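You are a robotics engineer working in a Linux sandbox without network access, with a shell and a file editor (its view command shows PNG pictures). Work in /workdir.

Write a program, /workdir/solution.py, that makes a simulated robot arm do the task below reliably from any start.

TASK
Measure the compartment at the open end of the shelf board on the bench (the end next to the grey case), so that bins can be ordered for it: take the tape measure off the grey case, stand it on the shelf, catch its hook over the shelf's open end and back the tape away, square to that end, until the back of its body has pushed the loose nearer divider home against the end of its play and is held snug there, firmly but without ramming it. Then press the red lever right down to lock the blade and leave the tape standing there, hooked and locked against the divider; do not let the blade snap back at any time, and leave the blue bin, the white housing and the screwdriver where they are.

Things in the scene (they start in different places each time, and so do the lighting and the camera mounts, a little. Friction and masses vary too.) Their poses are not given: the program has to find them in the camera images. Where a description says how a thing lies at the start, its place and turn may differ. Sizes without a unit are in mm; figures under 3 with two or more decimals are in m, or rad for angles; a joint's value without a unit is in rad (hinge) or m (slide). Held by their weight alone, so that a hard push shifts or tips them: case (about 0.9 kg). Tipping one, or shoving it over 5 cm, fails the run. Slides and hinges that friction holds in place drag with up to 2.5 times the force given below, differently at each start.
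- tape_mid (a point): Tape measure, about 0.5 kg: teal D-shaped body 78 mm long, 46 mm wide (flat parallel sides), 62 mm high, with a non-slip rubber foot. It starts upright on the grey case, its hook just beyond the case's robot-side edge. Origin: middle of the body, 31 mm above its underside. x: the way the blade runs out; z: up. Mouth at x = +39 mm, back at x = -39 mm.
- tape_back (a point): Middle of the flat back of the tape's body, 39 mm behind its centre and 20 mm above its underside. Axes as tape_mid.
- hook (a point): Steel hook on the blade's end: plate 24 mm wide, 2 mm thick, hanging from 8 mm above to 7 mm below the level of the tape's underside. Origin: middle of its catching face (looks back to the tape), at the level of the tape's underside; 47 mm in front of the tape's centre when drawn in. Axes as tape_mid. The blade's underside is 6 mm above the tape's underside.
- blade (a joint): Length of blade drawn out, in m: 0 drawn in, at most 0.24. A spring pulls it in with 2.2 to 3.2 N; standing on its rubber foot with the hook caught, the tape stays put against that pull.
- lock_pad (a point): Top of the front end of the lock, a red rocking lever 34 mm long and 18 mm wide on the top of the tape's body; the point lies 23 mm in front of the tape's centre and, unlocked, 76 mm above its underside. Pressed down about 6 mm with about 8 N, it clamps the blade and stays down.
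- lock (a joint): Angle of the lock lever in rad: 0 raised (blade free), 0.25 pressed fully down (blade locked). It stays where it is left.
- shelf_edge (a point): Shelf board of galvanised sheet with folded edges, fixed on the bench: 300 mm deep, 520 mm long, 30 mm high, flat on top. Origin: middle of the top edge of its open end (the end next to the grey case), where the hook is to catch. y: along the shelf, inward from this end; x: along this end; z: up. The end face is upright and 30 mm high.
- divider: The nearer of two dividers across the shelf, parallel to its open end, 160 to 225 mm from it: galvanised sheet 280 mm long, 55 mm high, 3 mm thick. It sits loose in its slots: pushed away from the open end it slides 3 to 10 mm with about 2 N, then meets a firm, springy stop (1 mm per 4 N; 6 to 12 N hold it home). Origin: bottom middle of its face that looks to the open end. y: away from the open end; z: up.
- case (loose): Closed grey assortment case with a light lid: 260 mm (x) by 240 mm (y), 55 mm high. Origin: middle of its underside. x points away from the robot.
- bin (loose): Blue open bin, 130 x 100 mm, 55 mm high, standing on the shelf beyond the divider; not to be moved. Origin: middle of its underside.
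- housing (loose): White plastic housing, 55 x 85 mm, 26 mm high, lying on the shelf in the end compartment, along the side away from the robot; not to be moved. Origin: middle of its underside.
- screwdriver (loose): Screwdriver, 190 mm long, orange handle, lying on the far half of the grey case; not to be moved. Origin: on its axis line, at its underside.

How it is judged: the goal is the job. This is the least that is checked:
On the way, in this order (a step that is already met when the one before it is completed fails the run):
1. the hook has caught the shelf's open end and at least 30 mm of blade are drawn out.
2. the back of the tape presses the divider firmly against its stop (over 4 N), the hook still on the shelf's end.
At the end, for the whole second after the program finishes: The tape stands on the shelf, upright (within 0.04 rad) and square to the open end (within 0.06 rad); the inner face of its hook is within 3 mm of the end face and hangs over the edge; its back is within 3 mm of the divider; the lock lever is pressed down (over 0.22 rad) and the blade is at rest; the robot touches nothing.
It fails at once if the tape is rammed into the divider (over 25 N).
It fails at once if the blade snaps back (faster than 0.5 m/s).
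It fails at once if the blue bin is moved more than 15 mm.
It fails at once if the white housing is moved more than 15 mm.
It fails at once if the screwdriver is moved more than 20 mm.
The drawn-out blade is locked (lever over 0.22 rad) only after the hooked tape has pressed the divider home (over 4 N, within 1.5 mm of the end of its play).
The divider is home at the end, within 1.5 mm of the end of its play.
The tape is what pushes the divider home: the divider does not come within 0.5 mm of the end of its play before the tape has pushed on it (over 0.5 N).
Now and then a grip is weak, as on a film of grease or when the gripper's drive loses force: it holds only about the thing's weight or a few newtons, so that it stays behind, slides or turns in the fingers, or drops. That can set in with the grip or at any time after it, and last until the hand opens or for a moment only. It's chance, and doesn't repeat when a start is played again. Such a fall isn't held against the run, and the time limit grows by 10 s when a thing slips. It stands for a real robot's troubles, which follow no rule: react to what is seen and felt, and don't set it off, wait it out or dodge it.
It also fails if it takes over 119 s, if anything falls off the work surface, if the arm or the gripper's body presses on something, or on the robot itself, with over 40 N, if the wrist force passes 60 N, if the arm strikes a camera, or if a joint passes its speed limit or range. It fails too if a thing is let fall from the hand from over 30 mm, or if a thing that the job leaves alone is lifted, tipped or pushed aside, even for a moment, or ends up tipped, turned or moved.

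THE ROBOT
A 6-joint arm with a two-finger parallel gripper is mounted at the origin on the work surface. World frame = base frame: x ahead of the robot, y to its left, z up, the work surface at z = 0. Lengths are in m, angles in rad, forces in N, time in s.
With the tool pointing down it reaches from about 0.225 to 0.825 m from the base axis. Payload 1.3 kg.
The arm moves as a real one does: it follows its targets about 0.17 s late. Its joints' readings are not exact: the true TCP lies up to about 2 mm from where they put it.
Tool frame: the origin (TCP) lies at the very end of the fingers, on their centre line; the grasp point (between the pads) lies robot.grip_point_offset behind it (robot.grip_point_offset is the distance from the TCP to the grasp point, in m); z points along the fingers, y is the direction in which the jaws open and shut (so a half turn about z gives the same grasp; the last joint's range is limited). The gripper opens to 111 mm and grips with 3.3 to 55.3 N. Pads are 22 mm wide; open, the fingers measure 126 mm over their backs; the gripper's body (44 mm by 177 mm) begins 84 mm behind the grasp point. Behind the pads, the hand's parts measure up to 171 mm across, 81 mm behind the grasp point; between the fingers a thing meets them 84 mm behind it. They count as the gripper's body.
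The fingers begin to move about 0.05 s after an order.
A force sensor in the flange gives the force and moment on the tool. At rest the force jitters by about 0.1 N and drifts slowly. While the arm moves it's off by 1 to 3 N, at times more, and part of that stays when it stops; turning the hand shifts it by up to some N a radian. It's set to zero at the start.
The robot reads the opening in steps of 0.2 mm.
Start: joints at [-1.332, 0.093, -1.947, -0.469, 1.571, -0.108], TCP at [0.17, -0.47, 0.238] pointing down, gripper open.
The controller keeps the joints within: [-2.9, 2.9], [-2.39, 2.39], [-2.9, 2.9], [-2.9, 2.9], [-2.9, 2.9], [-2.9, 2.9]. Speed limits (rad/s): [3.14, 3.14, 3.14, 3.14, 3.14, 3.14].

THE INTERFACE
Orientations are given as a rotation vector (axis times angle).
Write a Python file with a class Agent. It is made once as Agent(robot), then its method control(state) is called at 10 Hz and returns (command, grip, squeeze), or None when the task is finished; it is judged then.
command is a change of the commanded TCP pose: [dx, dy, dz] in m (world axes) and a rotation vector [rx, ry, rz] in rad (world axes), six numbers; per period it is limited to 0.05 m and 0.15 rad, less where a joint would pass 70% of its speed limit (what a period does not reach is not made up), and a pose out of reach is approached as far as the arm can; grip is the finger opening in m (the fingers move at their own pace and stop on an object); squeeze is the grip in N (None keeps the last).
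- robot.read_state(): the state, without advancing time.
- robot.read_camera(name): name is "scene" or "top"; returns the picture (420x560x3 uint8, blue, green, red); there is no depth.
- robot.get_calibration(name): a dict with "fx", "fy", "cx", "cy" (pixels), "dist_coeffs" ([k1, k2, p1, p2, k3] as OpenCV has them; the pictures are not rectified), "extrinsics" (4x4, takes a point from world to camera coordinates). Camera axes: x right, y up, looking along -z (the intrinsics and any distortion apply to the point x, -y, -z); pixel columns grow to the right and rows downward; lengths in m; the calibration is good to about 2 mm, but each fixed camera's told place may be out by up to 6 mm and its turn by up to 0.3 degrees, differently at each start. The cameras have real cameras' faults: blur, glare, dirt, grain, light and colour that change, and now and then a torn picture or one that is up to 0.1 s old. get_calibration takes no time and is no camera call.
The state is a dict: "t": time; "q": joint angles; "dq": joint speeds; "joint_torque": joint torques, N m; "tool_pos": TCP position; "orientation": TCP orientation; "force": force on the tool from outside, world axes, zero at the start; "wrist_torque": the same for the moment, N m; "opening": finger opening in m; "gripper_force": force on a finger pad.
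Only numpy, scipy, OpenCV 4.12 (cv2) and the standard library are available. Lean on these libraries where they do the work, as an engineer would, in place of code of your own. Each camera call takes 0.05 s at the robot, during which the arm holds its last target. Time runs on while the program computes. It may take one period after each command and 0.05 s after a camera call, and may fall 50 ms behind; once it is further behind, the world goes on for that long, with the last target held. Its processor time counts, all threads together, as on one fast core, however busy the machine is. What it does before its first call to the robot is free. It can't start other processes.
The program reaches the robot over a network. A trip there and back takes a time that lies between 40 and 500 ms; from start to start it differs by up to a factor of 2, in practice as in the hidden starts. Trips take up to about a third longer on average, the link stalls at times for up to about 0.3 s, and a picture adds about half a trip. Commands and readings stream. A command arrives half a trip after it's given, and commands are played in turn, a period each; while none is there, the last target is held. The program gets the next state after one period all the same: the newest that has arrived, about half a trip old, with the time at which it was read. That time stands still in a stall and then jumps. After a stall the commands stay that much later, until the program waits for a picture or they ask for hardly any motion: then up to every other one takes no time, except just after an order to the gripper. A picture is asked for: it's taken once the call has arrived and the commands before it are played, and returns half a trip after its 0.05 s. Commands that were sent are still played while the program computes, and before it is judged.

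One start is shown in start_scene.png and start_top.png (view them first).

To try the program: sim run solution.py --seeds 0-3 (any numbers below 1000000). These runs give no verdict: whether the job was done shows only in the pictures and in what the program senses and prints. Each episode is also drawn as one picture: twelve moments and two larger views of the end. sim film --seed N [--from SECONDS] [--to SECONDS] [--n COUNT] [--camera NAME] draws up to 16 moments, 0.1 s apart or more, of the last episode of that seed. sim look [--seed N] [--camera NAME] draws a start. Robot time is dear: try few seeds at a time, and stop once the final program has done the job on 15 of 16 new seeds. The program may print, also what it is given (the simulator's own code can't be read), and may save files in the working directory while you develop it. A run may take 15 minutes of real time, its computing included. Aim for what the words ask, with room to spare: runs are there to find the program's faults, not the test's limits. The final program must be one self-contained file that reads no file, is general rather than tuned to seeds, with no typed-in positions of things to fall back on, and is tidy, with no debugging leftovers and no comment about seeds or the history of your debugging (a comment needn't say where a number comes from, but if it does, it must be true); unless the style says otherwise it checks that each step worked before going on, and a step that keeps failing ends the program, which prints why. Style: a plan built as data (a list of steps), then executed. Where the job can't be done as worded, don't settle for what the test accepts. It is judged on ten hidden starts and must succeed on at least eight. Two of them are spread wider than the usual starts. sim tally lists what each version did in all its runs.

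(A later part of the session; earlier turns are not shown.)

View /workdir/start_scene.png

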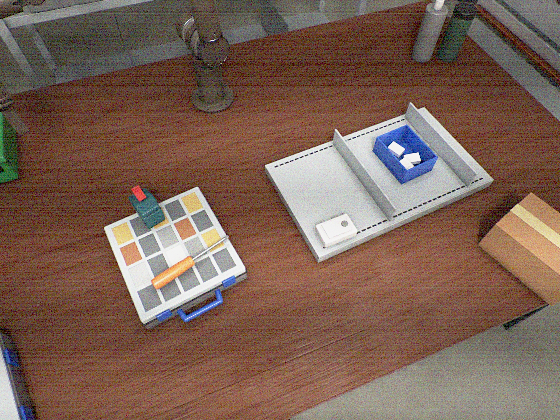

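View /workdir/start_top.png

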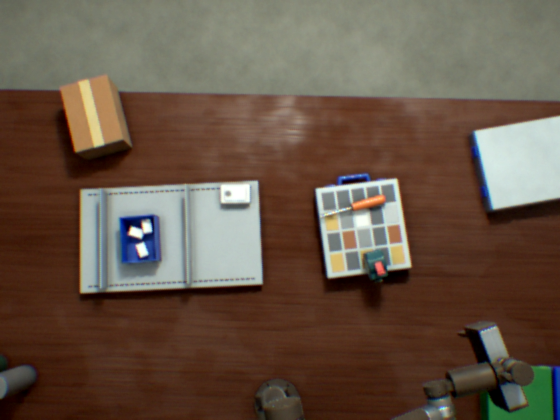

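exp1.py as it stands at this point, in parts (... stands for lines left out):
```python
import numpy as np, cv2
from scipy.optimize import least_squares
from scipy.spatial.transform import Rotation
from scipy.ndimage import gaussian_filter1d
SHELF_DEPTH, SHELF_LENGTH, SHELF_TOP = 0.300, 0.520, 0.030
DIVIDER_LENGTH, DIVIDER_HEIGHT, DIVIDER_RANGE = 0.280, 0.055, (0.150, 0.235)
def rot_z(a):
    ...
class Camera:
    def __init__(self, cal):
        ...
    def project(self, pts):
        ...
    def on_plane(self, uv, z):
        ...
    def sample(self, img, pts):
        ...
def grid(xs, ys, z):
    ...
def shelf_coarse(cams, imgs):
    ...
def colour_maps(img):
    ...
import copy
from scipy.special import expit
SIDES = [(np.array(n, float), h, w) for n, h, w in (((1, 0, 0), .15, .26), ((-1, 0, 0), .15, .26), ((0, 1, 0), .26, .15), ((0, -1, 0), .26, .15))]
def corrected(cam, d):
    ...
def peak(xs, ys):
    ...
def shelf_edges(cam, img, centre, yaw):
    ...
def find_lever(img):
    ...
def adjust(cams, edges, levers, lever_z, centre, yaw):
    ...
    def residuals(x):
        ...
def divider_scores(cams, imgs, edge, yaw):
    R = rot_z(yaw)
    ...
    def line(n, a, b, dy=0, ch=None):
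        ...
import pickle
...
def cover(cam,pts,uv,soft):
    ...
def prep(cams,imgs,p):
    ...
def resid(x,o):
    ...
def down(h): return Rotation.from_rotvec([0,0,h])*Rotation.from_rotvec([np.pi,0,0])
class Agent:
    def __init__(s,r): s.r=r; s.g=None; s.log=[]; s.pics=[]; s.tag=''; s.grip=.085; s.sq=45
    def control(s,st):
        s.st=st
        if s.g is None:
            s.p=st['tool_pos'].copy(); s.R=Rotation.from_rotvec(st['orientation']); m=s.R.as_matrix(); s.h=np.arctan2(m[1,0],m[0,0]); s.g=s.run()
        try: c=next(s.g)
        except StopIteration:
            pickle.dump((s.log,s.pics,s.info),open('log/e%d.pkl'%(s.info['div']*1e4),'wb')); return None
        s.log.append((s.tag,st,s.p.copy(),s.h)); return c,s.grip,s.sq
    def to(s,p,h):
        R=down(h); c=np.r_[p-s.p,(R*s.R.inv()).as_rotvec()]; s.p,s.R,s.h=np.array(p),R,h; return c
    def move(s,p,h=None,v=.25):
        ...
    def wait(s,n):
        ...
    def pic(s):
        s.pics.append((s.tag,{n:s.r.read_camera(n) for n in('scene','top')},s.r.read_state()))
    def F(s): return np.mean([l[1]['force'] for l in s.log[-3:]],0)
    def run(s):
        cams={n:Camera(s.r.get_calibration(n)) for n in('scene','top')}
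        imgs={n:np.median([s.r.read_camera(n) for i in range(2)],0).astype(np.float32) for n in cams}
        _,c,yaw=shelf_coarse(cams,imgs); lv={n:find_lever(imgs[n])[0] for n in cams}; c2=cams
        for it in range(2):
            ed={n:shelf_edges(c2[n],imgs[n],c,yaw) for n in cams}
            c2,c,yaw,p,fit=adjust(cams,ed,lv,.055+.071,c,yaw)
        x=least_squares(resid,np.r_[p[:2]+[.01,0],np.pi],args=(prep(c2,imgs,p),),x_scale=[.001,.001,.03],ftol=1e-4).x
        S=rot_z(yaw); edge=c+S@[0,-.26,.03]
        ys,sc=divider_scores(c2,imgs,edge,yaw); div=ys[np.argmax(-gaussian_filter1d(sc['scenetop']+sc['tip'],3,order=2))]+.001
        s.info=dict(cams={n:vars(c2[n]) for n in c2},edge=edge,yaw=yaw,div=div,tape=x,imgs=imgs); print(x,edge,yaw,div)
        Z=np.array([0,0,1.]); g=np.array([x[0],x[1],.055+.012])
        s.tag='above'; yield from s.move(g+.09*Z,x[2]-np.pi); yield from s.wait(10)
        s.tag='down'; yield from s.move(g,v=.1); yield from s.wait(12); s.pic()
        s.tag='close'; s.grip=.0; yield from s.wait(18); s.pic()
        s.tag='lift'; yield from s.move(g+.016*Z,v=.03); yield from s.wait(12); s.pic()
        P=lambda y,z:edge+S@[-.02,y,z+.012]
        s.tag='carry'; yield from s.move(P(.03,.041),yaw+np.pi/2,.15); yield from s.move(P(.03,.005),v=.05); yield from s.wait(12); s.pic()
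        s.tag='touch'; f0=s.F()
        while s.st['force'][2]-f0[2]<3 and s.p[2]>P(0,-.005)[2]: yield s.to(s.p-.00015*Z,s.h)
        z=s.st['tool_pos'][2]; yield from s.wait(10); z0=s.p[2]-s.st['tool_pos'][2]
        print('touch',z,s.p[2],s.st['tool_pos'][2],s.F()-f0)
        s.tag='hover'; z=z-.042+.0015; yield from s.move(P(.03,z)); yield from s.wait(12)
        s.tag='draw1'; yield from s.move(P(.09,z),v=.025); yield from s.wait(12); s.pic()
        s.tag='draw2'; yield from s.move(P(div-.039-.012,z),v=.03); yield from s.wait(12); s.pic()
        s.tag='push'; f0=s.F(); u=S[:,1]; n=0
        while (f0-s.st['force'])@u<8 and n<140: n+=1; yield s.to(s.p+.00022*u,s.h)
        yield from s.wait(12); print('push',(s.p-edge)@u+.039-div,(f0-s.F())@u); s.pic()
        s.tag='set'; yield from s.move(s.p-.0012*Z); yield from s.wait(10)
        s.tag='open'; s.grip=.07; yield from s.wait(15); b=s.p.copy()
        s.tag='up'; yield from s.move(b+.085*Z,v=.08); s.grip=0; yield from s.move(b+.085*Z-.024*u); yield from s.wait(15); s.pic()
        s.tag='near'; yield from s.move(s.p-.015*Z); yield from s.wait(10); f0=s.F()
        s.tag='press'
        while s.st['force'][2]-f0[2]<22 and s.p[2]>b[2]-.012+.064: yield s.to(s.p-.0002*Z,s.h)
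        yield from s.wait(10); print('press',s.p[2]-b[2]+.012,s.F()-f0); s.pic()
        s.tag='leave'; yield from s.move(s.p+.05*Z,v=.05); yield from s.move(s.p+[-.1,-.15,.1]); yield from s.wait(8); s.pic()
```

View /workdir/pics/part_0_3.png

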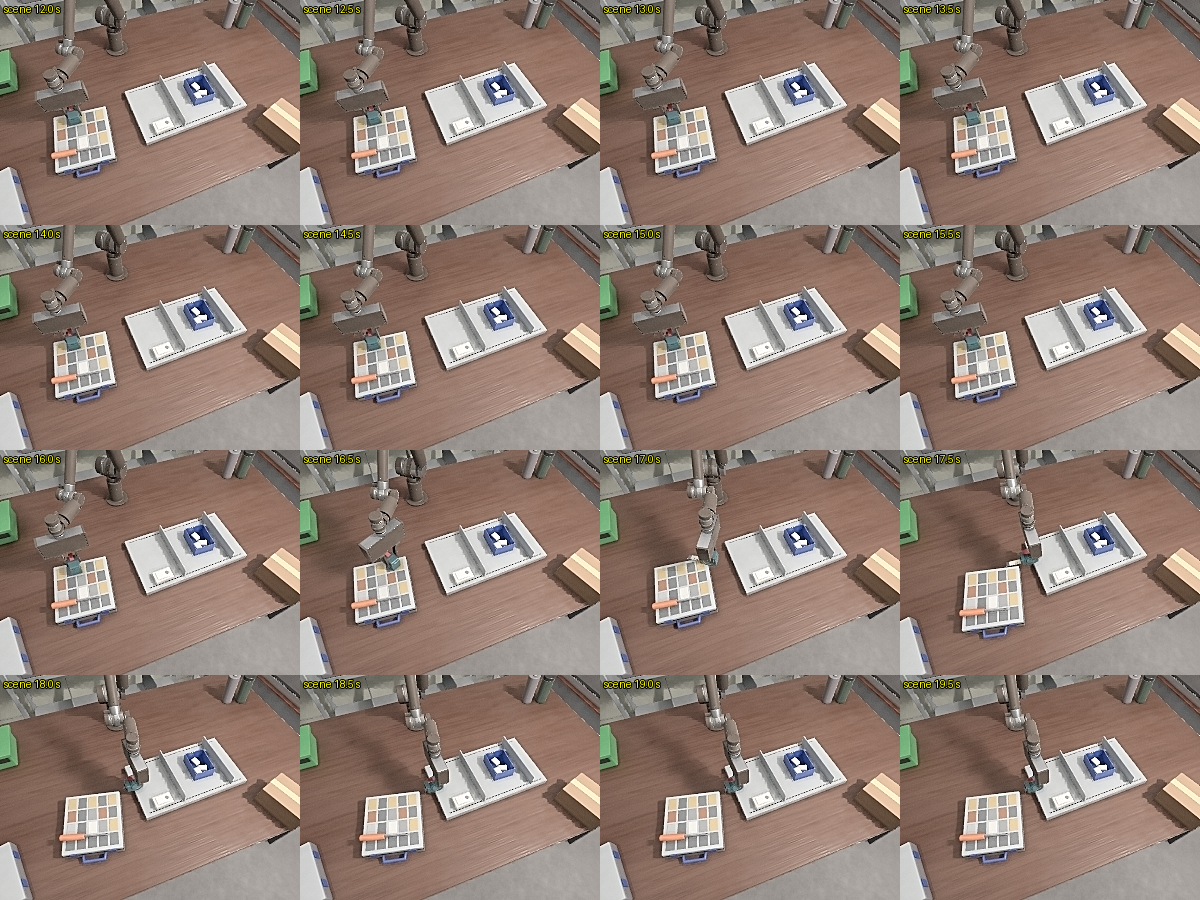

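```bash
cd /workdir; python3 - <<'E'
s=open('exp1.py').read()
s=s.replace("""            pickle.dump((s.log,s.pics,s.info),open('log/e%d.pkl'%(s.info['div']*1e4),'wb')); return None
        s.log.append((s.tag,st,s.p.copy(),s.h)); return""","""            return None
        s.log.append((s.tag,st,s.p.copy(),s.h)); s.dump(('st',)+s.log[-1]); return""")
s=s.replace("    def to(s,p,h):","    def dump(s,o): pickle.dump(o,s.f); s.f.flush()\n    def to(s,p,h):")
s=s.replace("s.r.read_state()))\n","s.r.read_state())); s.dump(('pic',)+s.pics[-1])\n")
s=s.replace("print(x,edge,yaw,div)","print(x,edge,yaw,div); s.f=open('log/e%d.pkl'%(div*1e4),'wb'); s.dump(('info',s.info))")
s=s.replace("        P=lambda","        print('lift',s.F())\n        if s.F()[2]>-3: return\n        P=lambda")
open('exp1.py','w').write(s)
E
sim run exp1.py --seeds 3; ls log
cat > plot.py <<'E'
import pickle,sys,numpy as np,cv2
def load(f):
    o=[];h=open(f,'rb')
    try:
        while 1:o.append(pickle.load(h))
    except Exception:pass
    return o
if __name__=='__main__':
    np.set_printoptions(precision=2,suppress=True,linewidth=200)
    o=load(sys.argv[1]); k=int(sys.argv[2]); tags=sys.argv[3:]
    for i,e in enumerate([e for e in o if e[0]=='st']):
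        _,tag,st,p,h=e[:5]
        if i%k==0 and (not tags or tag in tags): print('%-6s %.2f'%(tag,st['t']),p*1e3,(st['tool_pos']-p)*1e3,st['force'],st['wrist_torque']*100,'%.1f %.1f'%(st['opening']*1e3,st['gripper_force']))
E
python3 plot.py log/e*.pkl 2
```

```text
seed 3: ran (79.18 s, 0.21 s of it while the program computed)
  peaks (forces smoothed over 0.04 s; joint_speed as a share of its limit): {'wrist_N': 9.29, 'joint_speed': 0.26}
  printed:
    [ 0.42385223 -0.30841249  3.0742854 ] [ 0.49644472 -0.05570052  0.03      ] 0.029465913986012525 0.18600000000000005
    lift [-1.78576121  0.06354151 -6.76389031]
    touch 0.04619097390575028 0.040100000000000136 0.04582990203024444 [-7.05633787  0.39597688 11.3990517 ]
    push 0.01880000000000079 3.351356444880633
    press 0.0639999999999995 [-2.34340135 -1.89809345  6.18650899]
seed 3 drawn, picture: /workdir/pics/film_24_3.png
1 run
e1860.pkl
above  0.00 [ 170.88 -464.06  232.98] [-2.79 -1.72  0.84] [0. 0. 0.] [-0.4   0.06  0.31] 111.1 0.0
above  2.74 [ 192.5  -450.76  226.49] [-24.44 -15.04   7.37] [-0.26 -0.68 -0.77] [ 0.23  1.34 -0.81] 111.1 0.0
above  2.92 [ 232.02 -426.44  214.62] [-63.96 -39.35  19.22] [-0.17 -0.83 -0.57] [-0.59  0.72 -0.6 ] 111.1 0.0
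above  3.14 [ 282.6  -395.32  199.43] [-113.72  -72.45   36.77] [-0.42 -0.7  -0.58] [-0.32  0.24 -0.22] 92.5 0.0
above  3.34 [ 335.49 -362.78  183.54] [-148.89  -95.94   48.63] [-1.78 -1.17 -1.54] [ 0.9   5.73 -1.95] 85.2 0.0
above  3.53 [ 381.54 -334.45  169.71] [-160.62 -103.85   53.86] [-1.39 -0.37 -0.66] [-0.4   3.99 -1.06] 85.0 0.0
above  3.69 [ 412.8  -315.22  160.32] [-154.82 -101.03   55.62] [-0.87  0.15 -0.37] [ 1.04  3.   -0.23] 85.0 0.0
above  3.92 [ 423.85 -308.41  157.  ] [-110.78  -73.61   43.4 ] [-0.3   0.25  0.31] [ 2.92  3.18 -0.94] 85.0 0.0
above  4.14 [ 423.85 -308.41  157.  ] [-60.08 -38.62  24.83] [-0.73 -0.31 -1.62] [ 2.05  2.22 -1.31] 85.0 0.0
above  4.32 [ 423.85 -308.41  157.  ] [-25.48 -14.04  13.38] [-1.51 -0.13 -0.85] [ 2.29  4.38 -1.17] 85.0 0.0
above  4.51 [ 423.85 -308.41  157.  ] [-4.58 -2.49  7.22] [-1.93  0.39 -0.64] [ 4.18  1.99 -0.1 ] 85.0 0.0
above  4.72 [ 423.85 -308.41  157.  ] [ 1.05 -3.15  5.1 ] [-2.22  0.36 -0.86] [ 1.55  4.56 -0.46] 85.0 0.0
above  4.87 [ 423.85 -308.41  157.  ] [ 1.1  -4.46  4.72] [-2.19  0.92 -0.3 ] [1.57 3.77 0.26] 85.0 0.0
down   5.12 [ 423.85 -308.41  148.41] [ 1.03 -5.2  13.2 ] [-1.06  0.14 -0.85] [ 1.21  3.57 -0.5 ] 85.0 0.0
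down   5.29 [ 423.85 -308.41  125.91] [ 1.41 -4.89 35.72] [-1.4   0.43 -1.29] [1.67 4.61 0.09] 85.0 0.0
down   5.52 [ 423.85 -308.41   98.09] [ 1.69 -4.66 63.57] [-1.46  0.71 -0.99] [ 1.33  4.23 -0.62] 85.0 0.0
down   5.72 [ 423.85 -308.41   75.59] [ 3.82 -6.51 84.23] [-1.26  0.5   0.01] [1.38 2.54 0.33] 85.0 0.0
down   5.93 [ 423.85 -308.41   67.  ] [ 3.52 -6.14 82.87] [-1.27  0.35  0.46] [ 0.38  3.42 -0.42] 85.0 0.0
down   6.12 [ 423.85 -308.41   67.  ] [ 2.84 -5.43 60.37] [-1.87 -0.5  -0.54] [ 2.06  4.56 -0.19] 85.0 0.0
down   6.30 [ 423.85 -308.41   67.  ] [ 2.7  -5.33 36.84] [-1.57 -0.26 -0.02] [-0.14  3.3  -0.35] 85.0 0.0
down   6.50 [ 423.85 -308.41   67.  ] [ 2.43 -5.07 15.08] [-1.73  0.36 -0.39] [0.7  3.53 0.5 ] 85.0 0.0
down   6.67 [ 423.85 -308.41   67.  ] [ 2.07 -4.77  6.54] [-1.82 -0.09  0.07] [ 0.68  3.34 -0.62] 85.0 0.0
down   6.94 [ 423.85 -308.41   67.  ] [ 2.02 -4.71  5.04] [-2.35 -0.1  -0.38] [ 1.26  4.57 -0.85] 85.0 0.0
down   7.13 [ 423.85 -308.41   67.  ] [ 1.92 -4.58  4.83] [-2.07 -0.49 -0.38] [ 0.85  4.12 -0.94] 85.0 0.0
close  8.71 [ 423.85 -308.41   67.  ] [ 2.04 -4.23  4.68] [-1.6  -0.28 -0.73] [ 0.15  3.79 -0.92] 85.0 0.0
close  8.86 [ 423.85 -308.41   67.  ] [ 2.1  -4.14  4.68] [-1.58 -0.31 -0.71] [ 1.1   4.22 -0.35] 85.0 0.0
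close  9.07 [ 423.85 -308.41   67.  ] [ 2.12 -4.12  4.68] [-1.76  0.36 -0.73] [0.85 4.01 0.53] 85.0 0.0
close  9.28 [ 423.85 -308.41   67.  ] [ 2.12 -4.12  4.69] [-1.96 -0.15 -0.82] [ 1.33  4.19 -0.5 ] 61.3 0.0
close  9.46 [ 423.85 -308.41   67.  ] [4.97 1.02 3.93] [-4.29  3.9   4.02] [91.54 37.34  2.47] 45.9 44.8
close  9.69 [ 423.85 -308.41   67.  ] [4.94 1.03 3.94] [-2.09  2.06 -0.26] [40.26  1.56  2.47] 45.9 44.8
close  9.78 [ 423.85 -308.41   67.  ] [4.94 1.03 3.94] [-2.05  2.   -0.16] [40.33  1.79  1.8 ] 45.9 44.8
close  10.08 [ 423.85 -308.41   67.  ] [4.95 1.02 3.95] [-2.29  2.52 -0.19] [48.22  1.1   2.63] 45.9 44.8
close  10.26 [ 423.85 -308.41   67.  ] [4.95 1.02 3.95] [-2.07  1.79  0.13] [44.51  1.53  2.26] 45.9 44.8
lift   11.96 [ 423.85 -308.41   71.  ] [ 4.74  0.52 -0.01] [-1.27  1.58 -1.95] [19.67 -7.83  1.35] 45.7 45.0
lift   12.15 [ 423.85 -308.41   79.  ] [ 4.74  0.52 -8.01] [-1.28  1.23 -1.65] [20.59 -6.68  1.09] 45.7 45.0
lift   12.32 [ 423.85 -308.41   83.  ] [  4.74   0.51 -12.01] [-1.05  1.34 -1.93] [19.88 -7.32  1.98] 45.7 45.0
lift   12.52 [ 423.85 -308.41   83.  ] [  4.52   0.48 -12.02] [ 1.96  1.57 -1.63] [ 26.22 -72.41   6.46] 45.7 45.0
lift   12.72 [ 423.85 -308.41   83.  ] [ -2.55  -0.67 -11.72] [-1.57  0.46 -6.53] [ 0.48  3.15 -1.28] 45.7 45.0
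lift   12.88 [ 423.85 -308.41   83.  ] [-2.29 -4.16 -3.37] [-1.77 -0.26 -6.54] [-1.26  0.69 -0.97] 45.7 45.0
lift   13.12 [ 423.85 -308.41   83.  ] [-0.36 -5.47  3.19] [-2.3   0.07 -6.64] [ 1.03  4.89 -0.8 ] 45.7 45.0
lift   13.30 [ 423.85 -308.41   83.  ] [ 0.21 -5.82  4.18] [-1.92  0.1  -6.67] [1.39 5.24 0.29] 45.7 45.0
lift   13.51 [ 423.85 -308.41   83.  ] [ 0.71 -5.63  4.48] [-1.62  0.32 -6.5 ] [3.11 4.54 0.39] 45.7 45.0
carry  14.93 [ 425.   -302.15   83.  ] [  0.71 -10.6    4.62] [-2.29  0.29 -6.2 ] [ 0.93  5.98 -0.92] 45.7 45.0
carry  15.22 [ 428.35 -283.9    83.  ] [ -2.63 -28.84   4.63] [-2.41  0.31 -6.21] [1.37 5.85 0.16] 45.7 45.0
carry  15.49 [ 433.59 -255.3    83.  ] [ -7.87 -57.45   4.63] [-2.6   0.04 -6.69] [ 0.9   6.01 -1.03] 45.7 45.0
carry  15.69 [ 440.26 -218.89   83.  ] [-14.29 -93.38   4.93] [-1.49  0.15 -6.57] [ 2.18  9.01 -0.67] 45.7 45.0
carry  15.89 [ 447.78 -177.9    83.  ] [ -18.71 -127.38    7.36] [-1.27 -1.64 -6.04] [-4.42  1.52 -1.79] 45.7 45.0
carry  16.09 [ 455.46 -135.97   83.  ] [ -22.45 -147.11    6.76] [-3.28 -1.41 -6.45] [-8.98  8.94 -1.04] 45.7 45.0
carry  16.23 [462.64 -96.83  83.  ] [ -25.36 -164.9     6.79] [-0.75 -1.45 -4.8 ] [-2.6   7.23 -0.46] 45.7 45.0
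carry  16.48 [468.67 -63.96  83.  ] [ -23.   -154.82    6.98] [-2.13 -1.07 -7.17] [-1.6   6.17  0.07] 45.7 45.0
carry  16.68 [473.01 -40.27  83.  ] [ -19.53 -137.52    7.07] [-1.91 -1.38 -6.17] [-1.39  5.68  0.09] 45.7 45.0
carry  16.88 [475.28 -27.88  83.  ] [ -14.33 -110.04    7.13] [-2.06 -0.52 -7.16] [-1.48  5.84  0.48] 45.7 45.0
carry  17.03 [475.57 -26.3   81.63] [ -8.74 -80.54   8.61] [-2.71 -1.15 -5.44] [-1.81  5.4   1.67] 45.7 45.0
carry  17.27 [475.57 -26.3   71.89] [ -1.32 -38.74  18.57] [-1.99 -2.91 -7.33] [-3.15  5.21  1.26] 45.7 45.0
carry  17.49 [475.57 -26.3   58.11] [  1.05 -10.96  31.85] [-2.94 -1.73 -6.87] [-1.82 11.19  2.18] 45.7 45.0
carry  17.66 [475.57 -26.3   48.37] [ 1.15 -2.58 41.14] [-2.41 -2.37 -6.53] [4.35 7.51 1.06] 45.7 45.0
carry  17.83 [475.57 -26.3   47.  ] [ 1.8  -4.62 41.32] [-2.3  -1.32 -5.44] [-1.64  3.66  1.44] 45.7 45.0
carry  18.07 [475.57 -26.3   47.  ] [ 5.48 -6.12 31.17] [-1.95 -2.72 -5.11] [-4.08 -1.76  1.24] 45.7 45.0
carry  18.26 [475.57 -26.3   47.  ] [ 2.99 -5.21 16.32] [-1.82 -2.05 -5.84] [-4.17  3.75  0.72] 45.7 45.0
carry  18.43 [475.57 -26.3   47.  ] [ 2.14 -4.88  7.65] [-2.19 -2.58 -5.95] [-4.68  4.2   1.39] 45.7 45.0
carry  18.63 [475.57 -26.3   47.  ] [ 2.16 -4.76  5.16] [-1.81 -2.1  -6.08] [-3.29  2.63  1.41] 45.7 45.0
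carry  18.87 [475.57 -26.3   47.  ] [ 2.   -4.69  4.84] [-2.1  -1.78 -5.79] [-3.78  3.3   1.25] 45.7 45.0
touch  19.07 [475.57 -26.3   46.85] [ 1.91 -4.68  4.89] [-1.96 -1.55 -6.23] [-4.32  3.19  1.82] 45.7 45.0
touch  20.74 [475.57 -26.3   46.55] [ 1.92 -4.11  5.14] [-2.76 -1.66 -5.71] [-3.38  3.03  2.17] 45.7 45.0
touch  20.94 [475.57 -26.3   46.25] [ 1.91 -4.1   5.43] [-2.45 -1.43 -5.8 ] [-3.37  3.29  1.28] 45.7 45.0
touch  21.07 [475.57 -26.3   45.95] [ 1.91 -4.11  5.74] [-2.43 -1.65 -5.49] [-3.96  2.51  1.65] 45.7 45.0
touch  21.31 [475.57 -26.3   45.65] [ 1.97 -4.16  5.74] [-2.16 -1.92 -5.27] [-4.44  4.65  1.01] 45.7 45.0
touch  21.49 [475.57 -26.3   45.35] [ 2.11 -4.15  5.79] [-1.82 -2.12 -5.4 ] [-4.73  2.7   1.32] 45.7 45.0
touch  21.68 [475.57 -26.3   45.05] [ 1.57 -4.03  5.51] [-2.29 -2.13 -5.81] [-3.92  4.36  1.7 ] 45.7 45.0
touch  21.88 [475.57 -26.3   44.75] [ 1.74 -4.07  5.65] [-1.62 -1.78 -5.32] [-4.15  2.38  0.9 ] 45.7 45.0
touch  22.08 [475.57 -26.3   44.45] [ 1.85 -4.1   5.73] [-2.19 -2.16 -5.77] [-3.62  2.98  0.92] 45.7 45.0
touch  22.32 [475.57 -26.3   44.15] [ 1.98 -4.1   5.77] [-1.9  -1.57 -5.3 ] [-3.18  2.1   1.41] 45.7 45.0
touch  22.50 [475.57 -26.3   43.85] [ 2.06 -4.12  5.87] [-2.04 -1.91 -5.51] [-2.99  2.94  0.87] 45.7 45.0
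touch  22.67 [475.57 -26.3   43.55] [ 2.14 -4.14  5.97] [-2.19 -1.88 -5.05] [-3.48  3.06  1.29] 45.7 45.0
touch  22.87 [475.57 -26.3   43.25] [ 1.68 -4.08  5.69] [-2.02 -1.57 -6.09] [-3.54  2.43  0.97] 45.7 45.0
touch  23.13 [475.57 -26.3   42.95] [ 1.84 -4.08  5.7 ] [-1.86 -1.76 -5.87] [-2.93  2.68  1.31] 45.7 45.0
touch  23.32 [475.57 -26.3   42.65] [ 1.91 -4.12  5.77] [-1.2  -1.68 -5.44] [-3.94  1.92  0.91] 45.7 45.0
touch  23.54 [475.57 -26.3   42.35] [ 2.02 -4.12  5.8 ] [-1.62 -1.67 -6.03] [-3.68  2.45  0.32] 45.7 45.0
touch  23.68 [475.57 -26.3   42.05] [ 2.07 -4.22  5.94] [-1.79 -1.56 -5.8 ] [-3.69  2.91  1.14] 45.7 45.0
touch  23.88 [475.57 -26.3   41.75] [ 1.71 -4.53  5.78] [-2.48 -1.54 -5.51] [-2.62  4.31  2.17] 45.7 45.0
touch  24.09 [475.57 -26.3   41.45] [ 1.71 -4.57  5.65] [-2.29 -1.84 -5.41] [-3.17  2.97  1.43] 45.7 45.0
touch  24.32 [475.57 -26.3   41.15] [ 1.8  -4.59  5.67] [-2.33 -1.67 -5.44] [-3.21  4.2   2.07] 45.7 45.0
touch  24.53 [475.57 -26.3   40.85] [ 1.91 -4.6   5.74] [-2.12 -1.52 -5.39] [-2.83  3.24  2.23] 45.7 45.0
touch  24.65 [475.57 -26.3   40.55] [ 1.97 -4.62  5.91] [-2.08 -1.51 -5.66] [-3.78  3.14  1.49] 45.7 45.0
touch  24.87 [475.57 -26.3   40.25] [ 2.06 -4.63  5.99] [-3.26 -1.25 -4.77] [-0.9  19.09  1.1 ] 45.7 45.0
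touch  25.10 [475.57 -26.3   40.1 ] [ 2.06 -4.61  6.09] [-4.31 -0.95 -1.81] [ 0.86 42.19  2.1 ] 45.7 45.0
touch  25.34 [475.57 -26.3   40.1 ] [ 2.05 -4.12  5.84] [-6.48 -1.1   1.19] [ 4.5  84.44  4.16] 45.7 45.0
touch  25.53 [475.57 -26.3   40.1 ] [ 2.06 -4.13  5.81] [-8.5  -1.23  4.42] [ 12.94 131.79   4.04] 45.7 45.0
touch  25.72 [475.57 -26.3   40.1 ] [ 2.07 -4.17  5.75] [-8.77 -1.54  5.94] [ 12.62 143.94   3.78] 45.7 45.0
touch  25.94 [475.57 -26.3   40.1 ] [ 2.07 -4.18  5.73] [-9.14 -1.37  5.57] [ 13.1  144.09   3.06] 45.7 45.0
hover  26.09 [475.57 -26.3   41.21] [ 2.08 -4.18  4.62] [-9.24 -0.98  5.58] [ 12.66 144.83   3.19] 45.7 45.0
hover  26.22 [475.57 -26.3   46.58] [ 2.08 -4.18 -0.75] [-9.07 -1.17  5.73] [ 12.97 145.39   3.29] 45.7 45.0
hover  26.49 [475.57 -26.3   47.69] [ 2.07 -4.18 -1.86] [-8.96 -1.21  6.06] [ 13.01 145.69   3.72] 45.7 45.0
hover  26.74 [475.57 -26.3   47.69] [ 2.07 -4.18 -1.86] [-9.31 -1.02  5.68] [ 12.9  144.97   3.4 ] 45.7 45.0
hover  26.94 [475.57 -26.3   47.69] [ 1.69 -4.11 -1.8 ] [ 1.43 -2.09 -3.25] [-15.24 -61.41   0.14] 45.7 45.0
hover  27.12 [475.57 -26.3   47.69] [-2.04 -3.62 -1.28] [-2.33 -1.86 -6.32] [-2.68  5.79  1.27] 45.7 45.0
hover  27.32 [475.57 -26.3   47.69] [-0.69 -3.91  1.97] [-2.86 -2.18 -7.06] [-5.17  3.62  2.47] 45.7 45.0
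hover  27.52 [475.57 -26.3   47.69] [ 1.09 -4.28  3.93] [-3.05 -1.88 -7.28] [-5.76  3.69  2.5 ] 45.7 45.0
draw1  27.73 [475.56 -26.07  47.69] [ 1.66 -4.56  4.51] [-2.42 -2.61 -6.83] [-5.7   3.05  1.7 ] 45.7 45.0
draw1  27.94 [475.51 -24.2   47.69] [ 1.89 -6.47  4.65] [-2.75 -2.76 -6.87] [-5.05  3.68  1.6 ] 45.7 45.0
draw1  28.14 [475.4  -20.58  47.69] [  2.04 -10.14   4.68] [-2.46 -2.76 -6.86] [-6.05  4.31  1.83] 45.7 45.0
draw1  28.34 [475.25 -15.43  47.69] [  2.21 -15.27   4.69] [-2.94 -2.51 -6.53] [-6.48  3.63  1.57] 45.7 45.0
draw1  28.50 [475.06  -9.08  47.69] [  2.38 -21.7    4.68] [-2.46 -2.43 -6.69] [-5.54  4.18  2.28] 45.7 45.0
draw1  28.68 [474.85  -1.93  47.69] [  2.64 -28.2    4.68] [-2.39 -2.35 -6.61] [-5.61  3.18  2.15] 45.7 45.0
draw1  28.90 [474.63   5.57  47.69] [  3.4  -31.16   5.29] [-1.6  -2.26 -6.15] [-5.97 -0.22  2.16] 45.7 45.0
draw1  29.12 [474.41  12.95  47.69] [  3.93 -30.83   5.48] [-2.98 -2.32 -5.86] [-4.1  4.2  2.1] 45.7 45.0
draw1  29.32 [474.21  19.75  47.69] [  4.08 -30.77   5.56] [-2.68 -2.63 -5.65] [-5.97  3.47  0.98] 45.7 45.0
draw1  29.42 [474.04  25.54  47.69] [  3.39 -33.32   5.03] [-1.56 -2.33 -5.37] [-3.47  3.54  1.08] 45.7 45.0
draw1  29.73 [473.91  29.96  47.69] [  2.95 -30.11   5.03] [-2.23 -3.09 -5.41] [-18.48   0.66   1.32] 45.7 45.0
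draw1  29.94 [473.83  32.73  47.69] [  2.52 -23.76   4.79] [-1.6  -3.05 -4.93] [-17.64   1.68   0.57] 45.7 45.0
draw1  30.09 [473.8   33.67  47.69] [  2.35 -19.07   4.76] [-2.19 -3.63 -4.95] [-17.74   2.53   1.29] 45.7 45.0
draw1  30.34 [473.8   33.67  47.69] [  2.11 -11.65   4.79] [-1.93 -3.15 -5.85] [-16.47   2.41   0.91] 45.7 45.0
draw1  30.55 [473.8   33.67  47.69] [ 1.93 -7.41  4.81] [-2.24 -3.52 -6.07] [-15.54   2.66   1.94] 45.7 45.0
draw1  30.73 [473.8   33.67  47.69] [ 1.8  -5.23  4.8 ] [-1.89 -2.67 -5.05] [-14.18   2.4    1.88] 45.7 45.0
draw1  30.89 [473.8   33.67  47.69] [ 1.77 -4.54  4.81] [-2.09 -2.53 -4.98] [-13.81   2.48   1.77] 45.7 45.0
draw1  31.13 [473.8   33.67  47.69] [ 1.77 -4.46  4.81] [-2.19 -2.61 -4.79] [-14.31   2.45   1.64] 45.7 45.0
draw1  31.34 [473.8   33.67  47.69] [ 1.77 -4.44  4.81] [-2.22 -2.58 -5.22] [-15.     1.91   1.36] 45.7 45.0
draw2  32.94 [473.75  35.38  47.69] [ 1.81 -6.13  4.81] [-2.47 -2.62 -5.1 ] [-14.59   1.99   1.63] 45.7 45.0
draw2  33.16 [473.61  40.26  47.69] [  1.96 -11.     4.81] [-2.04 -2.89 -5.3 ] [-13.76   1.89   2.16] 45.7 45.0
draw2  33.35 [473.39  47.55  47.69] [  2.17 -18.3    4.81] [-2.3  -2.75 -5.25] [-14.11   2.39   1.35] 45.7 45.0
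draw2  33.53 [473.14  56.16  47.69] [  2.38 -26.21   4.81] [-2.27 -2.88 -5.48] [-15.6    2.73   0.47] 45.7 45.0
draw2  33.67 [472.89  64.77  47.69] [  2.5  -32.7    4.81] [-2.47 -2.39 -6.22] [-15.2    3.09   1.59] 45.7 45.0
draw2  33.91 [472.67  72.06  47.69] [  2.25 -33.69   4.81] [-2.15 -2.6  -5.98] [-14.77   1.62   1.55] 45.7 45.0
draw2  34.16 [472.53  76.94  47.69] [  1.5  -28.71   4.81] [-2.03 -2.88 -5.64] [-14.58   1.48   1.84] 45.7 45.0
draw2  34.29 [472.48  78.65  47.69] [  1.28 -24.46   4.96] [-1.98 -2.72 -6.86] [-6.42  3.2   0.94] 45.7 45.0
draw2  34.55 [472.48  78.65  47.69] [  2.03 -14.17   5.02] [-1.51 -2.94 -5.99] [-5.18  3.39  1.21] 45.7 45.0
draw2  34.76 [472.48  78.65  47.69] [ 2.27 -8.33  4.96] [-2.12 -2.31 -6.27] [-4.22  2.69  1.45] 45.7 45.0
draw2  34.90 [472.48  78.65  47.69] [ 2.32 -5.76  4.99] [-2.   -2.59 -5.92] [-4.27  2.02  1.24] 45.7 45.0
draw2  35.14 [472.48  78.65  47.69] [ 2.09 -4.69  4.83] [-2.31 -3.02 -6.02] [-7.89  2.41  1.6 ] 45.7 45.0
draw2  35.33 [472.48  78.65  47.69] [ 2.07 -4.65  4.81] [-2.41 -3.02 -5.99] [-8.72  0.8   1.8 ] 45.7 45.0
draw2  35.55 [472.48  78.65  47.69] [ 2.04 -4.63  4.8 ] [-2.68 -2.8  -5.6 ] [-9.59 -0.92  2.45] 45.7 45.0
push   36.95 [472.46  79.09  47.69] [ 2.05 -5.05  4.78] [-2.38 -2.68 -5.65] [-12.11  -0.15   2.15] 45.7 45.0
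push   37.25 [472.45  79.53  47.69] [ 2.07 -5.49  4.79] [-2.38 -2.71 -5.34] [-13.1   -0.53   2.44] 45.7 45.0
< truncated lines 145-178 >
...  4.5 ] [-2.31 -2.04 -5.87] [-3.27  2.29  2.04] 45.7 45.0
push   44.17 [472.    94.92  47.69] [ 1.75 -6.25  4.49] [-2.35 -1.91 -6.14] [-4.48  2.47  1.77] 45.7 45.0
push   44.41 [471.98  95.36  47.69] [ 1.64 -6.18  4.47] [-2.88 -2.08 -6.08] [-4.95  3.9   1.76] 45.7 45.0
push   44.63 [471.97  95.8   47.69] [ 2.12 -6.07  4.78] [-2.37 -1.9  -6.27] [-3.73  3.75  1.44] 45.7 45.0
push   44.84 [471.96  96.24  47.69] [ 1.99 -6.07  4.75] [-2.54 -2.12 -6.33] [-3.71  3.7   1.8 ] 45.7 45.0
push   45.01 [471.94  96.68  47.69] [ 1.92 -6.15  4.74] [-2.76 -2.2  -5.98] [-4.77  4.57  2.11] 45.7 45.0
push   45.23 [471.93  97.12  47.69] [ 1.85 -6.11  4.74] [-2.74 -2.44 -6.6 ] [-5.22  3.47  1.11] 45.7 45.0
push   45.38 [471.92  97.56  47.69] [ 1.8  -6.22  4.74] [-2.32 -1.65 -6.59] [-3.74  3.51  2.3 ] 45.7 45.0
push   45.66 [471.91  98.    47.69] [ 2.24 -6.02  5.09] [-2.64 -1.79 -5.9 ] [-4.2   1.96  1.72] 45.7 45.0
push   45.83 [471.89  98.44  47.69] [ 1.92 -6.18  4.47] [-2.37 -1.91 -6.3 ] [-6.12  4.16  1.54] 45.7 45.0
push   46.00 [471.88  98.88  47.69] [ 1.94 -6.52  4.48] [-1.93 -2.63 -5.9 ] [-11.84   3.84   0.95] 45.7 45.0
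push   46.27 [471.87  99.32  47.69] [ 1.91 -6.74  4.52] [-2.58 -3.19 -5.95] [-22.82   6.     1.03] 45.7 45.0
push   46.38 [471.85  99.76  47.69] [ 1.91 -7.08  4.54] [-2.57 -3.36 -5.83] [-29.11   7.01   1.33] 45.7 45.0
push   46.63 [471.84 100.2   47.69] [ 1.87 -7.19  4.57] [-2.79 -5.1  -4.95] [-44.75   9.64   0.46] 45.7 45.0
push   46.86 [471.83 100.64  47.69] [ 1.81 -6.67  4.58] [-2.27 -4.9  -5.87] [-50.03  13.82   0.21] 45.7 45.0
push   47.07 [471.81 101.08  47.69] [ 1.77 -6.31  4.6 ] [-2.29 -4.79 -6.24] [-51.32  13.74   1.06] 45.7 45.0
push   47.26 [471.8  101.52  47.69] [ 1.8  -5.99  4.66] [-2.24 -4.88 -6.51] [-47.64   9.43  -1.15] 45.7 45.0
push   47.45 [471.79 101.96  47.69] [ 1.86 -5.81  4.73] [-2.23 -4.52 -6.67] [-41.77   6.87  -0.88] 45.7 45.0
push   47.67 [471.78 102.4   47.69] [ 1.98 -5.77  4.9 ] [-3.17 -5.06 -6.38] [-43.03  14.03  -0.01] 45.7 45.0
push   47.84 [471.76 102.84  47.69] [ 2.05 -5.91  4.84] [-3.34 -5.18 -5.03] [-45.24  25.42   0.33] 45.7 45.0
push   48.05 [471.75 103.28  47.69] [ 2.16 -6.14  4.8 ] [-3.46 -5.04 -4.8 ] [-49.08  17.45   1.71] 45.7 45.0
push   48.23 [471.74 103.72  47.69] [ 2.13 -6.14  4.8 ] [-2.53 -4.9  -4.94] [-48.87  14.57   1.73] 45.7 45.0
push   48.44 [471.72 104.16  47.69] [ 2.11 -6.09  4.79] [-2.37 -4.35 -4.72] [-47.48  11.84   0.64] 45.7 45.0
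push   48.63 [471.71 104.6   47.69] [ 2.11 -6.1   4.8 ] [-2.84 -4.26 -4.57] [-46.77   8.97  -0.36] 45.7 45.0
push   48.86 [471.7  105.04  47.69] [ 2.1  -6.06  4.81] [-2.6  -4.26 -4.62] [-46.47   6.17  -0.37] 45.7 45.0
push   49.08 [471.69 105.48  47.69] [ 2.09 -6.03  4.8 ] [-2.34 -4.26 -4.34] [-46.34   2.77  -1.73] 45.7 45.0
push   49.25 [471.67 105.92  47.69] [ 2.09 -6.09  4.79] [-2.02 -4.95 -4.58] [-47.48   1.19  -2.07] 45.7 45.0
push   49.40 [471.66 106.36  47.69] [ 2.09 -6.21  4.8 ] [-1.98 -4.91 -3.89] [-46.28  -1.1   -2.6 ] 45.7 45.0
push   49.67 [471.65 106.8   47.69] [ 2.09 -6.07  4.8 ] [-1.95 -5.14 -4.45] [-47.32  -3.43  -3.78] 45.7 45.0
push   49.83 [471.63 107.24  47.69] [ 2.08 -6.14  4.8 ] [-1.7  -4.99 -4.28] [-47.45  -5.86  -3.76] 45.7 45.0
push   50.06 [471.62 107.68  47.69] [ 2.08 -6.09  4.8 ] [-1.66 -5.23 -4.08] [-47.42  -7.79  -4.02] 45.7 45.0
push   50.27 [471.61 108.12  47.69] [ 2.08 -6.21  4.79] [-1.63 -5.4  -3.86] [-50.89  -7.44  -3.14] 45.7 45.0
push   50.46 [471.59 108.56  47.69] [ 2.08 -6.47  4.82] [-1.46 -5.77 -3.94] [-55.57  -3.91  -3.47] 45.7 45.0
push   50.67 [471.58 109.    47.69] [ 2.09 -6.73  4.8 ] [-1.45 -5.89 -3.62] [-64.05  -2.73  -2.82] 45.7 45.0
push   50.87 [471.57 109.44  47.69] [ 2.1  -6.95  4.78] [-2.18 -6.   -3.55] [-70.5   -0.36  -2.75] 45.7 45.0
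push   51.00 [471.57 109.44  47.69] [ 2.11 -6.72  4.78] [-2.85 -6.55 -3.38] [-78.22   1.99  -2.74] 45.7 45.0
push   51.27 [471.57 109.44  47.69] [ 2.07 -5.45  4.84] [-2.83 -6.76 -2.8 ] [-78.93   6.8   -4.52] 45.7 45.0
push   51.39 [471.57 109.44  47.69] [ 2.07 -4.91  4.87] [-3.13 -6.14 -2.41] [-76.11   7.49  -4.69] 45.7 45.0
push   51.66 [471.57 109.44  47.69] [ 2.05 -4.44  4.86] [-3.22 -5.88 -2.46] [-77.76   6.72  -5.85] 45.7 45.0
push   51.86 [471.57 109.44  47.69] [ 2.05 -4.44  4.84] [-2.83 -6.35 -2.44] [-78.36   8.62  -6.26] 45.7 45.0
push   51.99 [471.57 109.44  47.69] [ 2.06 -4.44  4.83] [-2.96 -6.1  -2.23] [-78.53   8.62  -6.12] 45.7 45.0
set    53.48 [471.57 109.44  47.09] [ 2.05 -4.43  5.42] [-2.95 -6.08 -2.21] [-77.94   6.17  -5.63] 45.7 45.0
set    53.64 [471.57 109.44  46.49] [ 2.05 -4.44  6.02] [-2.73 -6.01 -2.09] [-78.36   6.1   -5.5 ] 45.7 45.0
set    53.91 [471.57 109.44  46.49] [ 2.05 -4.43  6.02] [-3.03 -6.21 -2.04] [-78.52   5.38  -6.25] 45.7 45.0
set    54.09 [471.57 109.44  46.49] [ 2.05 -4.44  6.02] [-3.25 -6.13 -2.07] [-78.78   6.01  -5.52] 45.7 45.0
set    54.36 [471.57 109.44  46.49] [ 2.12 -3.83  5.4 ] [-3.38 -5.77  1.75] [-66.85  23.23  -8.93] 45.7 45.0
set    54.57 [471.57 109.44  46.49] [ 2.19 -3.58  5.16] [-4.94 -5.19  3.04] [-62.11  49.31 -10.49] 45.7 45.0
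set    54.76 [471.57 109.44  46.49] [ 2.23 -3.5   5.06] [-5.18 -4.74  3.56] [-56.96  59.23 -11.93] 45.7 45.0
open   54.91 [471.57 109.44  46.49] [ 2.24 -3.51  5.04] [-5.64 -4.7   3.76] [-50.41  65.89 -13.29] 45.7 45.0
open   55.16 [471.57 109.44  46.49] [ 2.29 -3.53  5.02] [-5.54 -4.51  3.44] [-41.01  68.81 -15.98] 45.7 45.0
open   55.32 [471.57 109.44  46.49] [ 2.31 -3.57  5.02] [-5.82 -4.41  3.71] [-35.85  65.01 -15.89] 45.7 45.0
open   55.55 [471.57 109.44  46.49] [ 1.99 -1.78  4.5 ] [-2.97 -2.62 -1.  ] [-3.93  3.79  2.51] 67.1 0.0
open   55.76 [471.57 109.44  46.49] [ 2.1 -2.2  4.6] [-2.82 -2.5  -0.02] [-4.05  3.56  2.06] 70.0 0.0
open   55.91 [471.57 109.44  46.49] [ 1.43 -2.33  4.16] [-2.37 -1.72 -0.36] [-2.05  4.06  1.54] 70.0 0.0
open   56.10 [471.57 109.44  46.49] [ 1.58 -3.41  4.12] [-2.13 -2.63 -0.6 ] [-4.    2.98  1.66] 70.0 0.0
up     56.24 [471.57 109.44  48.21] [ 1.63 -3.63  2.41] [-2.06 -2.22 -0.6 ] [-3.93  2.97  1.61] 70.0 0.0
up     56.57 [471.57 109.44  61.16] [  1.65  -3.71 -10.55] [-2.26 -2.5  -1.05] [-3.88  2.47  1.67] 70.0 0.0
up     56.66 [471.57 109.44  82.94] [  1.64  -3.71 -32.33] [-1.81 -2.56 -0.85] [-3.91  1.99  1.34] 70.0 0.0
up     56.91 [471.57 109.44 106.65] [  1.64  -3.72 -56.03] [-2.   -2.57 -1.12] [-3.91  2.65  0.74] 70.0 0.0
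up     57.13 [471.57 109.44 124.74] [ -1.84  -4.56 -70.16] [-1.66 -1.18 -1.26] [-2.87  2.71  0.65] 70.0 0.0
up     57.36 [471.57 109.44 131.49] [ -0.01  -4.56 -54.9 ] [-2.41 -1.85 -1.87] [-3.83  2.78  1.53] 70.0 0.0
up     57.56 [471.92  97.44 131.49] [ -0.13   7.43 -32.14] [-2.08 -1.39 -1.23] [-3.29  2.34  1.19] 70.0 0.0
up     57.73 [472.28  85.45 131.49] [ -0.38  19.45 -14.5 ] [-2.33 -2.09 -1.34] [-4.11  2.71  2.31] 70.0 0.0
up     57.96 [472.28  85.45 131.49] [ 0.41 19.52  1.05] [-2.57 -1.94 -0.94] [-3.24  3.84  1.69] 68.9 0.0
up     58.15 [472.28  85.45 131.49] [ 0.39 17.73  4.06] [-3.31 -0.97 -1.05] [-1.13  5.61  3.11] 42.4 0.0
up     58.36 [472.28  85.45 131.49] [ 4.58 -2.77  6.57] [-2.53 -2.25 -1.  ] [-5.82  3.8   1.73] 9.4 0.0
up     58.53 [472.28  85.45 131.49] [ 3.71 -5.23  5.99] [-2.1  -2.07 -0.88] [-2.38  3.68  1.88] 0.4 0.0
up     58.76 [472.28  85.45 131.49] [ 2.34 -4.69  5.04] [-2.92 -2.02 -0.95] [-3.39  3.86  2.53] 0.4 0.0
up     58.90 [472.28  85.45 131.49] [ 2.06 -4.67  4.82] [-3.04 -1.69 -0.7 ] [-3.51  2.95  2.37] 0.4 0.0
up     59.17 [472.28  85.45 131.49] [ 1.87 -4.63  4.67] [-2.31 -2.08 -0.99] [-3.51  3.15  1.2 ] 0.4 0.0
near   59.33 [472.28  85.45 129.29] [ 1.84 -4.61  6.84] [-1.81 -1.91 -1.  ] [-3.47  2.8   1.03] 0.4 0.0
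near   60.83 [472.28  85.45 118.69] [ 1.83 -4.56 17.44] [-2.08 -1.86 -0.53] [-2.71  2.07  1.03] 0.4 0.0
near   61.05 [472.28  85.45 116.49] [ 1.82 -4.56 19.63] [-1.98 -1.8  -0.46] [-3.05  3.21  1.4 ] 0.4 0.0
near   61.27 [472.28  85.45 116.49] [ 1.61 -4.57 19.3 ] [-1.94 -1.88 -0.81] [-3.33  3.35  1.18] 0.4 0.0
near   61.35 [472.28  85.45 116.49] [ 2.72 -4.43 18.68] [-2.16 -2.07  0.5 ] [-1.75  0.73  0.91] 0.4 0.0
near   61.64 [472.28  85.45 116.49] [ 1.79 -4.56  6.36] [-1.61 -1.55  0.4 ] [-2.12  2.49  1.16] 0.4 0.0
near   61.88 [472.28  85.45 116.49] [ 1.94 -4.55  4.98] [-2.17 -1.59 -0.15] [-2.96  2.15  1.39] 0.4 0.0
press  62.07 [472.28  85.45 116.29] [ 1.9  -4.54  4.95] [-1.93 -1.58  0.16] [-2.4   3.04  1.65] 0.4 0.0
press  62.26 [472.28  85.45 115.89] [ 1.89 -4.52  5.29] [-1.79 -1.69 -0.43] [-2.21  2.68  0.88] 0.4 0.0
press  62.40 [472.28  85.45 115.49] [ 1.88 -4.53  5.68] [-2.04 -1.96 -0.27] [-2.64  2.72  1.25] 0.4 0.0
press  62.67 [472.28  85.45 115.09] [ 1.88 -4.54  6.07] [-2.05 -2.1  -0.09] [-2.55  2.66  1.68] 0.4 0.0
press  62.81 [472.28  85.45 114.69] [ 2.14 -4.53  6.66] [-2.2  -1.98 -0.31] [-3.16  3.94  1.3 ] 0.4 0.0
press  63.06 [472.28  85.45 114.29] [ 1.76 -4.52  5.92] [-2.88 -1.73 -0.34] [-2.3   3.95  2.15] 0.4 0.0
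press  63.20 [472.28  85.45 113.89] [ 1.79 -4.52  6.1 ] [-2.47 -1.71  0.18] [-1.71  3.92  1.9 ] 0.4 0.0
press  63.47 [472.28  85.45 113.49] [ 1.86 -4.55  6.07] [-2.94 -1.86 -0.01] [-2.14  3.62  1.59] 0.4 0.0
press  63.62 [472.28  85.45 113.09] [ 1.88 -4.55  6.19] [-3.   -1.87  0.02] [-2.78  3.06  1.5 ] 0.4 0.0
press  63.88 [472.28  85.45 112.69] [ 1.87 -4.53  6.07] [-2.58 -1.41 -0.5 ] [-3.03  3.74  1.48] 0.4 0.0
press  64.03 [472.28  85.45 112.29] [ 1.81 -4.25  6.17] [-2.7  -2.29 -1.13] [-3.77  3.52  2.46] 0.4 0.0
press  64.25 [472.28  85.45 111.89] [ 1.82 -4.23  6.24] [-2.44 -2.07 -0.42] [-3.4   3.42  1.76] 0.4 0.0
press  64.47 [472.28  85.45 111.49] [ 1.82 -4.23  6.21] [-2.02 -1.99 -0.59] [-3.35  3.38  1.57] 0.4 0.0
press  64.67 [472.28  85.45 111.09] [ 1.82 -4.23  6.19] [-2.43 -2.19 -0.04] [-3.46  2.99  1.48] 0.4 0.0
press  64.88 [472.28  85.45 110.69] [ 1.82 -4.22  6.19] [-2.61 -2.48  0.04] [-3.48  3.5   2.45] 0.4 0.0
press  64.97 [472.28  85.45 110.29] [ 1.82 -4.23  6.41] [-2.77 -2.6  -0.09] [-2.86  3.22  1.63] 0.4 0.0
press  65.26 [472.28  85.45 109.89] [ 1.82 -4.22  6.23] [-3.09 -2.74 -0.07] [-3.08  4.16  1.92] 0.4 0.0
press  65.47 [472.28  85.45 109.49] [ 1.82 -4.22  6.21] [-2.69 -2.25 -0.92] [-3.79  4.17  1.72] 0.4 0.0
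press  65.62 [472.28  85.45 109.09] [ 1.81 -4.22  6.29] [-2.85 -2.21 -0.51] [-2.54  3.32  1.76] 0.4 0.0
press  65.82 [472.28  85.45 108.69] [ 1.82 -4.23  6.31] [-2.43 -1.97 -0.19] [-3.9   2.36  1.54] 0.4 0.0
press  66.04 [472.28  85.45 108.29] [ 1.82 -4.23  6.26] [-1.9  -2.01  0.04] [-3.07  3.18  1.6 ] 0.4 0.0
press  66.24 [472.28  85.45 107.89] [ 1.82 -4.23  6.26] [-2.59 -1.79 -0.58] [-3.25  3.02  1.81] 0.4 0.0
press  66.47 [472.28  85.45 107.49] [ 1.82 -4.23  6.21] [-2.28 -1.73 -0.18] [-2.47  2.91  1.76] 0.4 0.0
press  66.65 [472.28  85.45 107.09] [ 1.82 -4.22  6.24] [-2.59 -1.56  0.12] [-2.23  3.    1.23] 0.4 0.0
press  66.88 [472.28  85.45 106.69] [ 1.82 -4.22  6.19] [-3.1  -2.05 -0.54] [-3.33  2.91  2.01] 0.4 0.0
press  67.07 [472.28  85.45 106.29] [ 1.82 -4.23  6.21] [-2.42 -2.03 -0.23] [-2.99  3.13  1.57] 0.4 0.0
press  67.20 [472.28  85.45 105.89] [ 1.82 -4.23  6.34] [-2.07 -1.88 -0.44] [-2.96  3.13  1.5 ] 0.4 0.0
press  67.42 [472.28  85.45 105.49] [ 1.82 -4.23  6.29] [-2.7  -2.18 -0.15] [-2.66  2.8   1.47] 0.4 0.0
press  67.46 [472.28  85.45 105.09] [ 1.82 -4.23  6.62] [-2.14 -2.56 -0.5 ] [-2.68  3.98  1.54] 0.4 0.0
press  67.86 [472.28  85.45 104.69] [ 1.98 -4.58  6.37] [-2.62 -2.4  -0.11] [-3.38 10.03  1.46] 0.4 0.3
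press  68.07 [472.28  85.45 104.29] [ 2.2  -4.6   6.62] [-3.54 -1.7   1.03] [-3.72 15.19  1.88] 0.4 0.8
press  68.27 [472.28  85.45 103.89] [ 2.44 -4.65  6.88] [-3.32 -1.73  2.92] [-5.53 20.82  1.41] 0.4 1.4
press  68.46 [472.28  85.45 103.49] [ 2.68 -4.71  7.14] [-3.18 -1.99  4.24] [-9.02 26.9   1.72] 0.4 2.2
press  68.62 [472.28  85.45 103.09] [ 2.88 -4.77  7.43] [-3.92 -2.09  5.42] [-11.29  31.03   1.83] 0.4 2.8
press  68.82 [472.28  85.45 102.69] [ 3.13 -4.85  7.71] [-3.65 -2.3   5.74] [-12.77  34.15   1.44] 0.4 3.1
press  68.95 [472.28  85.45 102.29] [ 3.14 -5.    7.84] [-3.95 -2.86  6.09] [-13.35  34.36   1.78] 0.4 3.1
press  69.25 [472.28  85.45 101.89] [ 3.14 -5.33  7.59] [-3.51 -3.02  5.38] [-14.78  34.21   1.29] 0.4 3.0
press  69.45 [472.28  85.45 101.49] [ 3.14 -5.54  7.55] [-3.72 -2.45  5.8 ] [-13.53  34.47   1.14] 0.4 3.0
press  69.61 [472.28  85.45 101.09] [ 3.14 -5.7   7.61] [-3.52 -2.66  5.58] [-14.01  34.02   1.  ] 0.4 3.0
press  69.85 [472.28  85.45 100.69] [ 3.14 -5.94  7.48] [-3.65 -2.22  5.48] [-14.21  34.7    1.71] 0.4 3.0
press  70.05 [472.28  85.45 100.29] [ 3.14 -6.13  7.45] [-3.36 -2.42  5.71] [-13.91  35.14   1.05] 0.4 2.9
press  70.22 [472.28  85.45  99.89] [ 3.14 -6.29  7.49] [-3.44 -2.24  5.5 ] [-14.44  34.66   1.62] 0.4 2.9
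press  70.44 [472.28  85.45  99.49] [ 3.14 -6.48  7.4 ] [-3.7  -2.53  5.67] [-13.3   35.5    0.87] 0.4 2.9
press  70.67 [472.28  85.45  99.09] [ 3.13 -6.65  7.33] [-3.58 -2.1   5.58] [-15.37  35.8    1.37] 0.4 2.9
press  70.81 [472.28  85.45  98.69] [ 3.13 -6.74  7.44] [-4.19 -2.13  5.5 ] [-18.29  36.78   1.46] 0.4 2.9
press  71.08 [472.28  85.45  98.49] [ 3.12 -6.9   7.09] [-3.52 -2.87  5.86] [-23.61  37.36   1.73] 0.4 2.9
press  71.22 [472.28  85.45  98.49] [ 3.12 -6.99  6.8 ] [-3.71 -3.32  5.54] [-26.07  37.86   1.22] 0.4 2.9
press  71.47 [472.28  85.45  98.49] [ 3.14 -7.13  6.33] [-4.19 -3.14  6.05] [-30.07  40.01   2.05] 0.4 3.0
press  71.67 [472.28  85.45  98.49] [ 3.2  -7.23  6.  ] [-4.36 -3.39  6.25] [-33.51  40.41   1.56] 0.4 3.1
press  71.79 [472.28  85.45  98.49] [ 3.21 -7.26  5.91] [-4.01 -3.55  5.94] [-34.05  41.54   1.82] 0.4 3.1
leave  72.08 [472.28  85.45  99.5 ] [ 3.22 -7.26  4.87] [-4.53 -3.39  6.43] [-33.49  41.92   2.29] 0.4 3.1
leave  73.70 [472.28  85.45 107.12] [ 3.22 -7.26 -2.74] [-4.26 -3.13  6.53] [-34.51  42.23   1.98] 0.4 3.1
leave  73.90 [472.28  85.45 119.93] [  3.22  -7.26 -15.56] [-4.3  -3.39  6.06] [-34.35  42.5    2.26] 0.4 3.1
leave  74.08 [472.28  85.45 133.88] [  3.22  -7.27 -29.5 ] [-4.62 -3.63  6.34] [-34.37  41.62   2.2 ] 0.4 3.1
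leave  74.28 [472.28  85.45 144.52] [  2.35  -7.34 -40.65] [-1.87 -3.49  6.27] [-34.15  18.9    1.44] 0.4 3.4
leave  74.42 [472.28  85.45 148.49] [ -2.45  -6.23 -43.76] [-2.42 -1.98 -0.6 ] [-1.99  3.53  1.57] 0.4 0.0
leave  74.67 [460.58  67.9  160.19] [ 11.93  12.86 -35.4 ] [-2.23 -2.31 -1.27] [-3.15  3.31  1.5 ] 0.4 0.0
leave  74.88 [430.96  23.47 189.81] [ 42.83  57.3  -49.24] [-2.7  -1.45 -0.48] [-3.35  4.24  2.22] 0.4 0.0
leave  75.10 [397.28 -27.05 223.49] [ 76.85 107.74 -73.02] [-2.02 -2.29 -1.75] [-4.61  3.25  1.71] 0.4 0.0
leave  75.26 [375.29 -60.03 245.48] [ 97.06 140.44 -91.1 ] [-1.05 -2.03 -2.31] [-3.57 -0.27  0.56] 0.4 0.0
leave  75.42 [372.28 -64.55 248.49] [ 92.83 131.24 -79.99] [-2.27 -1.1  -1.3 ] [-2.3   2.23  1.63] 0.4 0.0
leave  75.67 [372.28 -64.55 248.49] [ 57.57  75.17 -41.97] [-2.   -2.1  -0.68] [-1.58  3.79  1.85] 0.4 0.0
leave  75.88 [372.28 -64.55 248.49] [ 24.28  23.8  -11.24] [-2.21 -1.38 -1.22] [-5.13  5.83  2.3 ] 0.4 0.0
leave  76.08 [372.28 -64.55 248.49] [ 4.63 -0.4   1.9 ] [-2.32 -1.86 -0.2 ] [-4.62  5.27  1.21] 0.4 0.0
```

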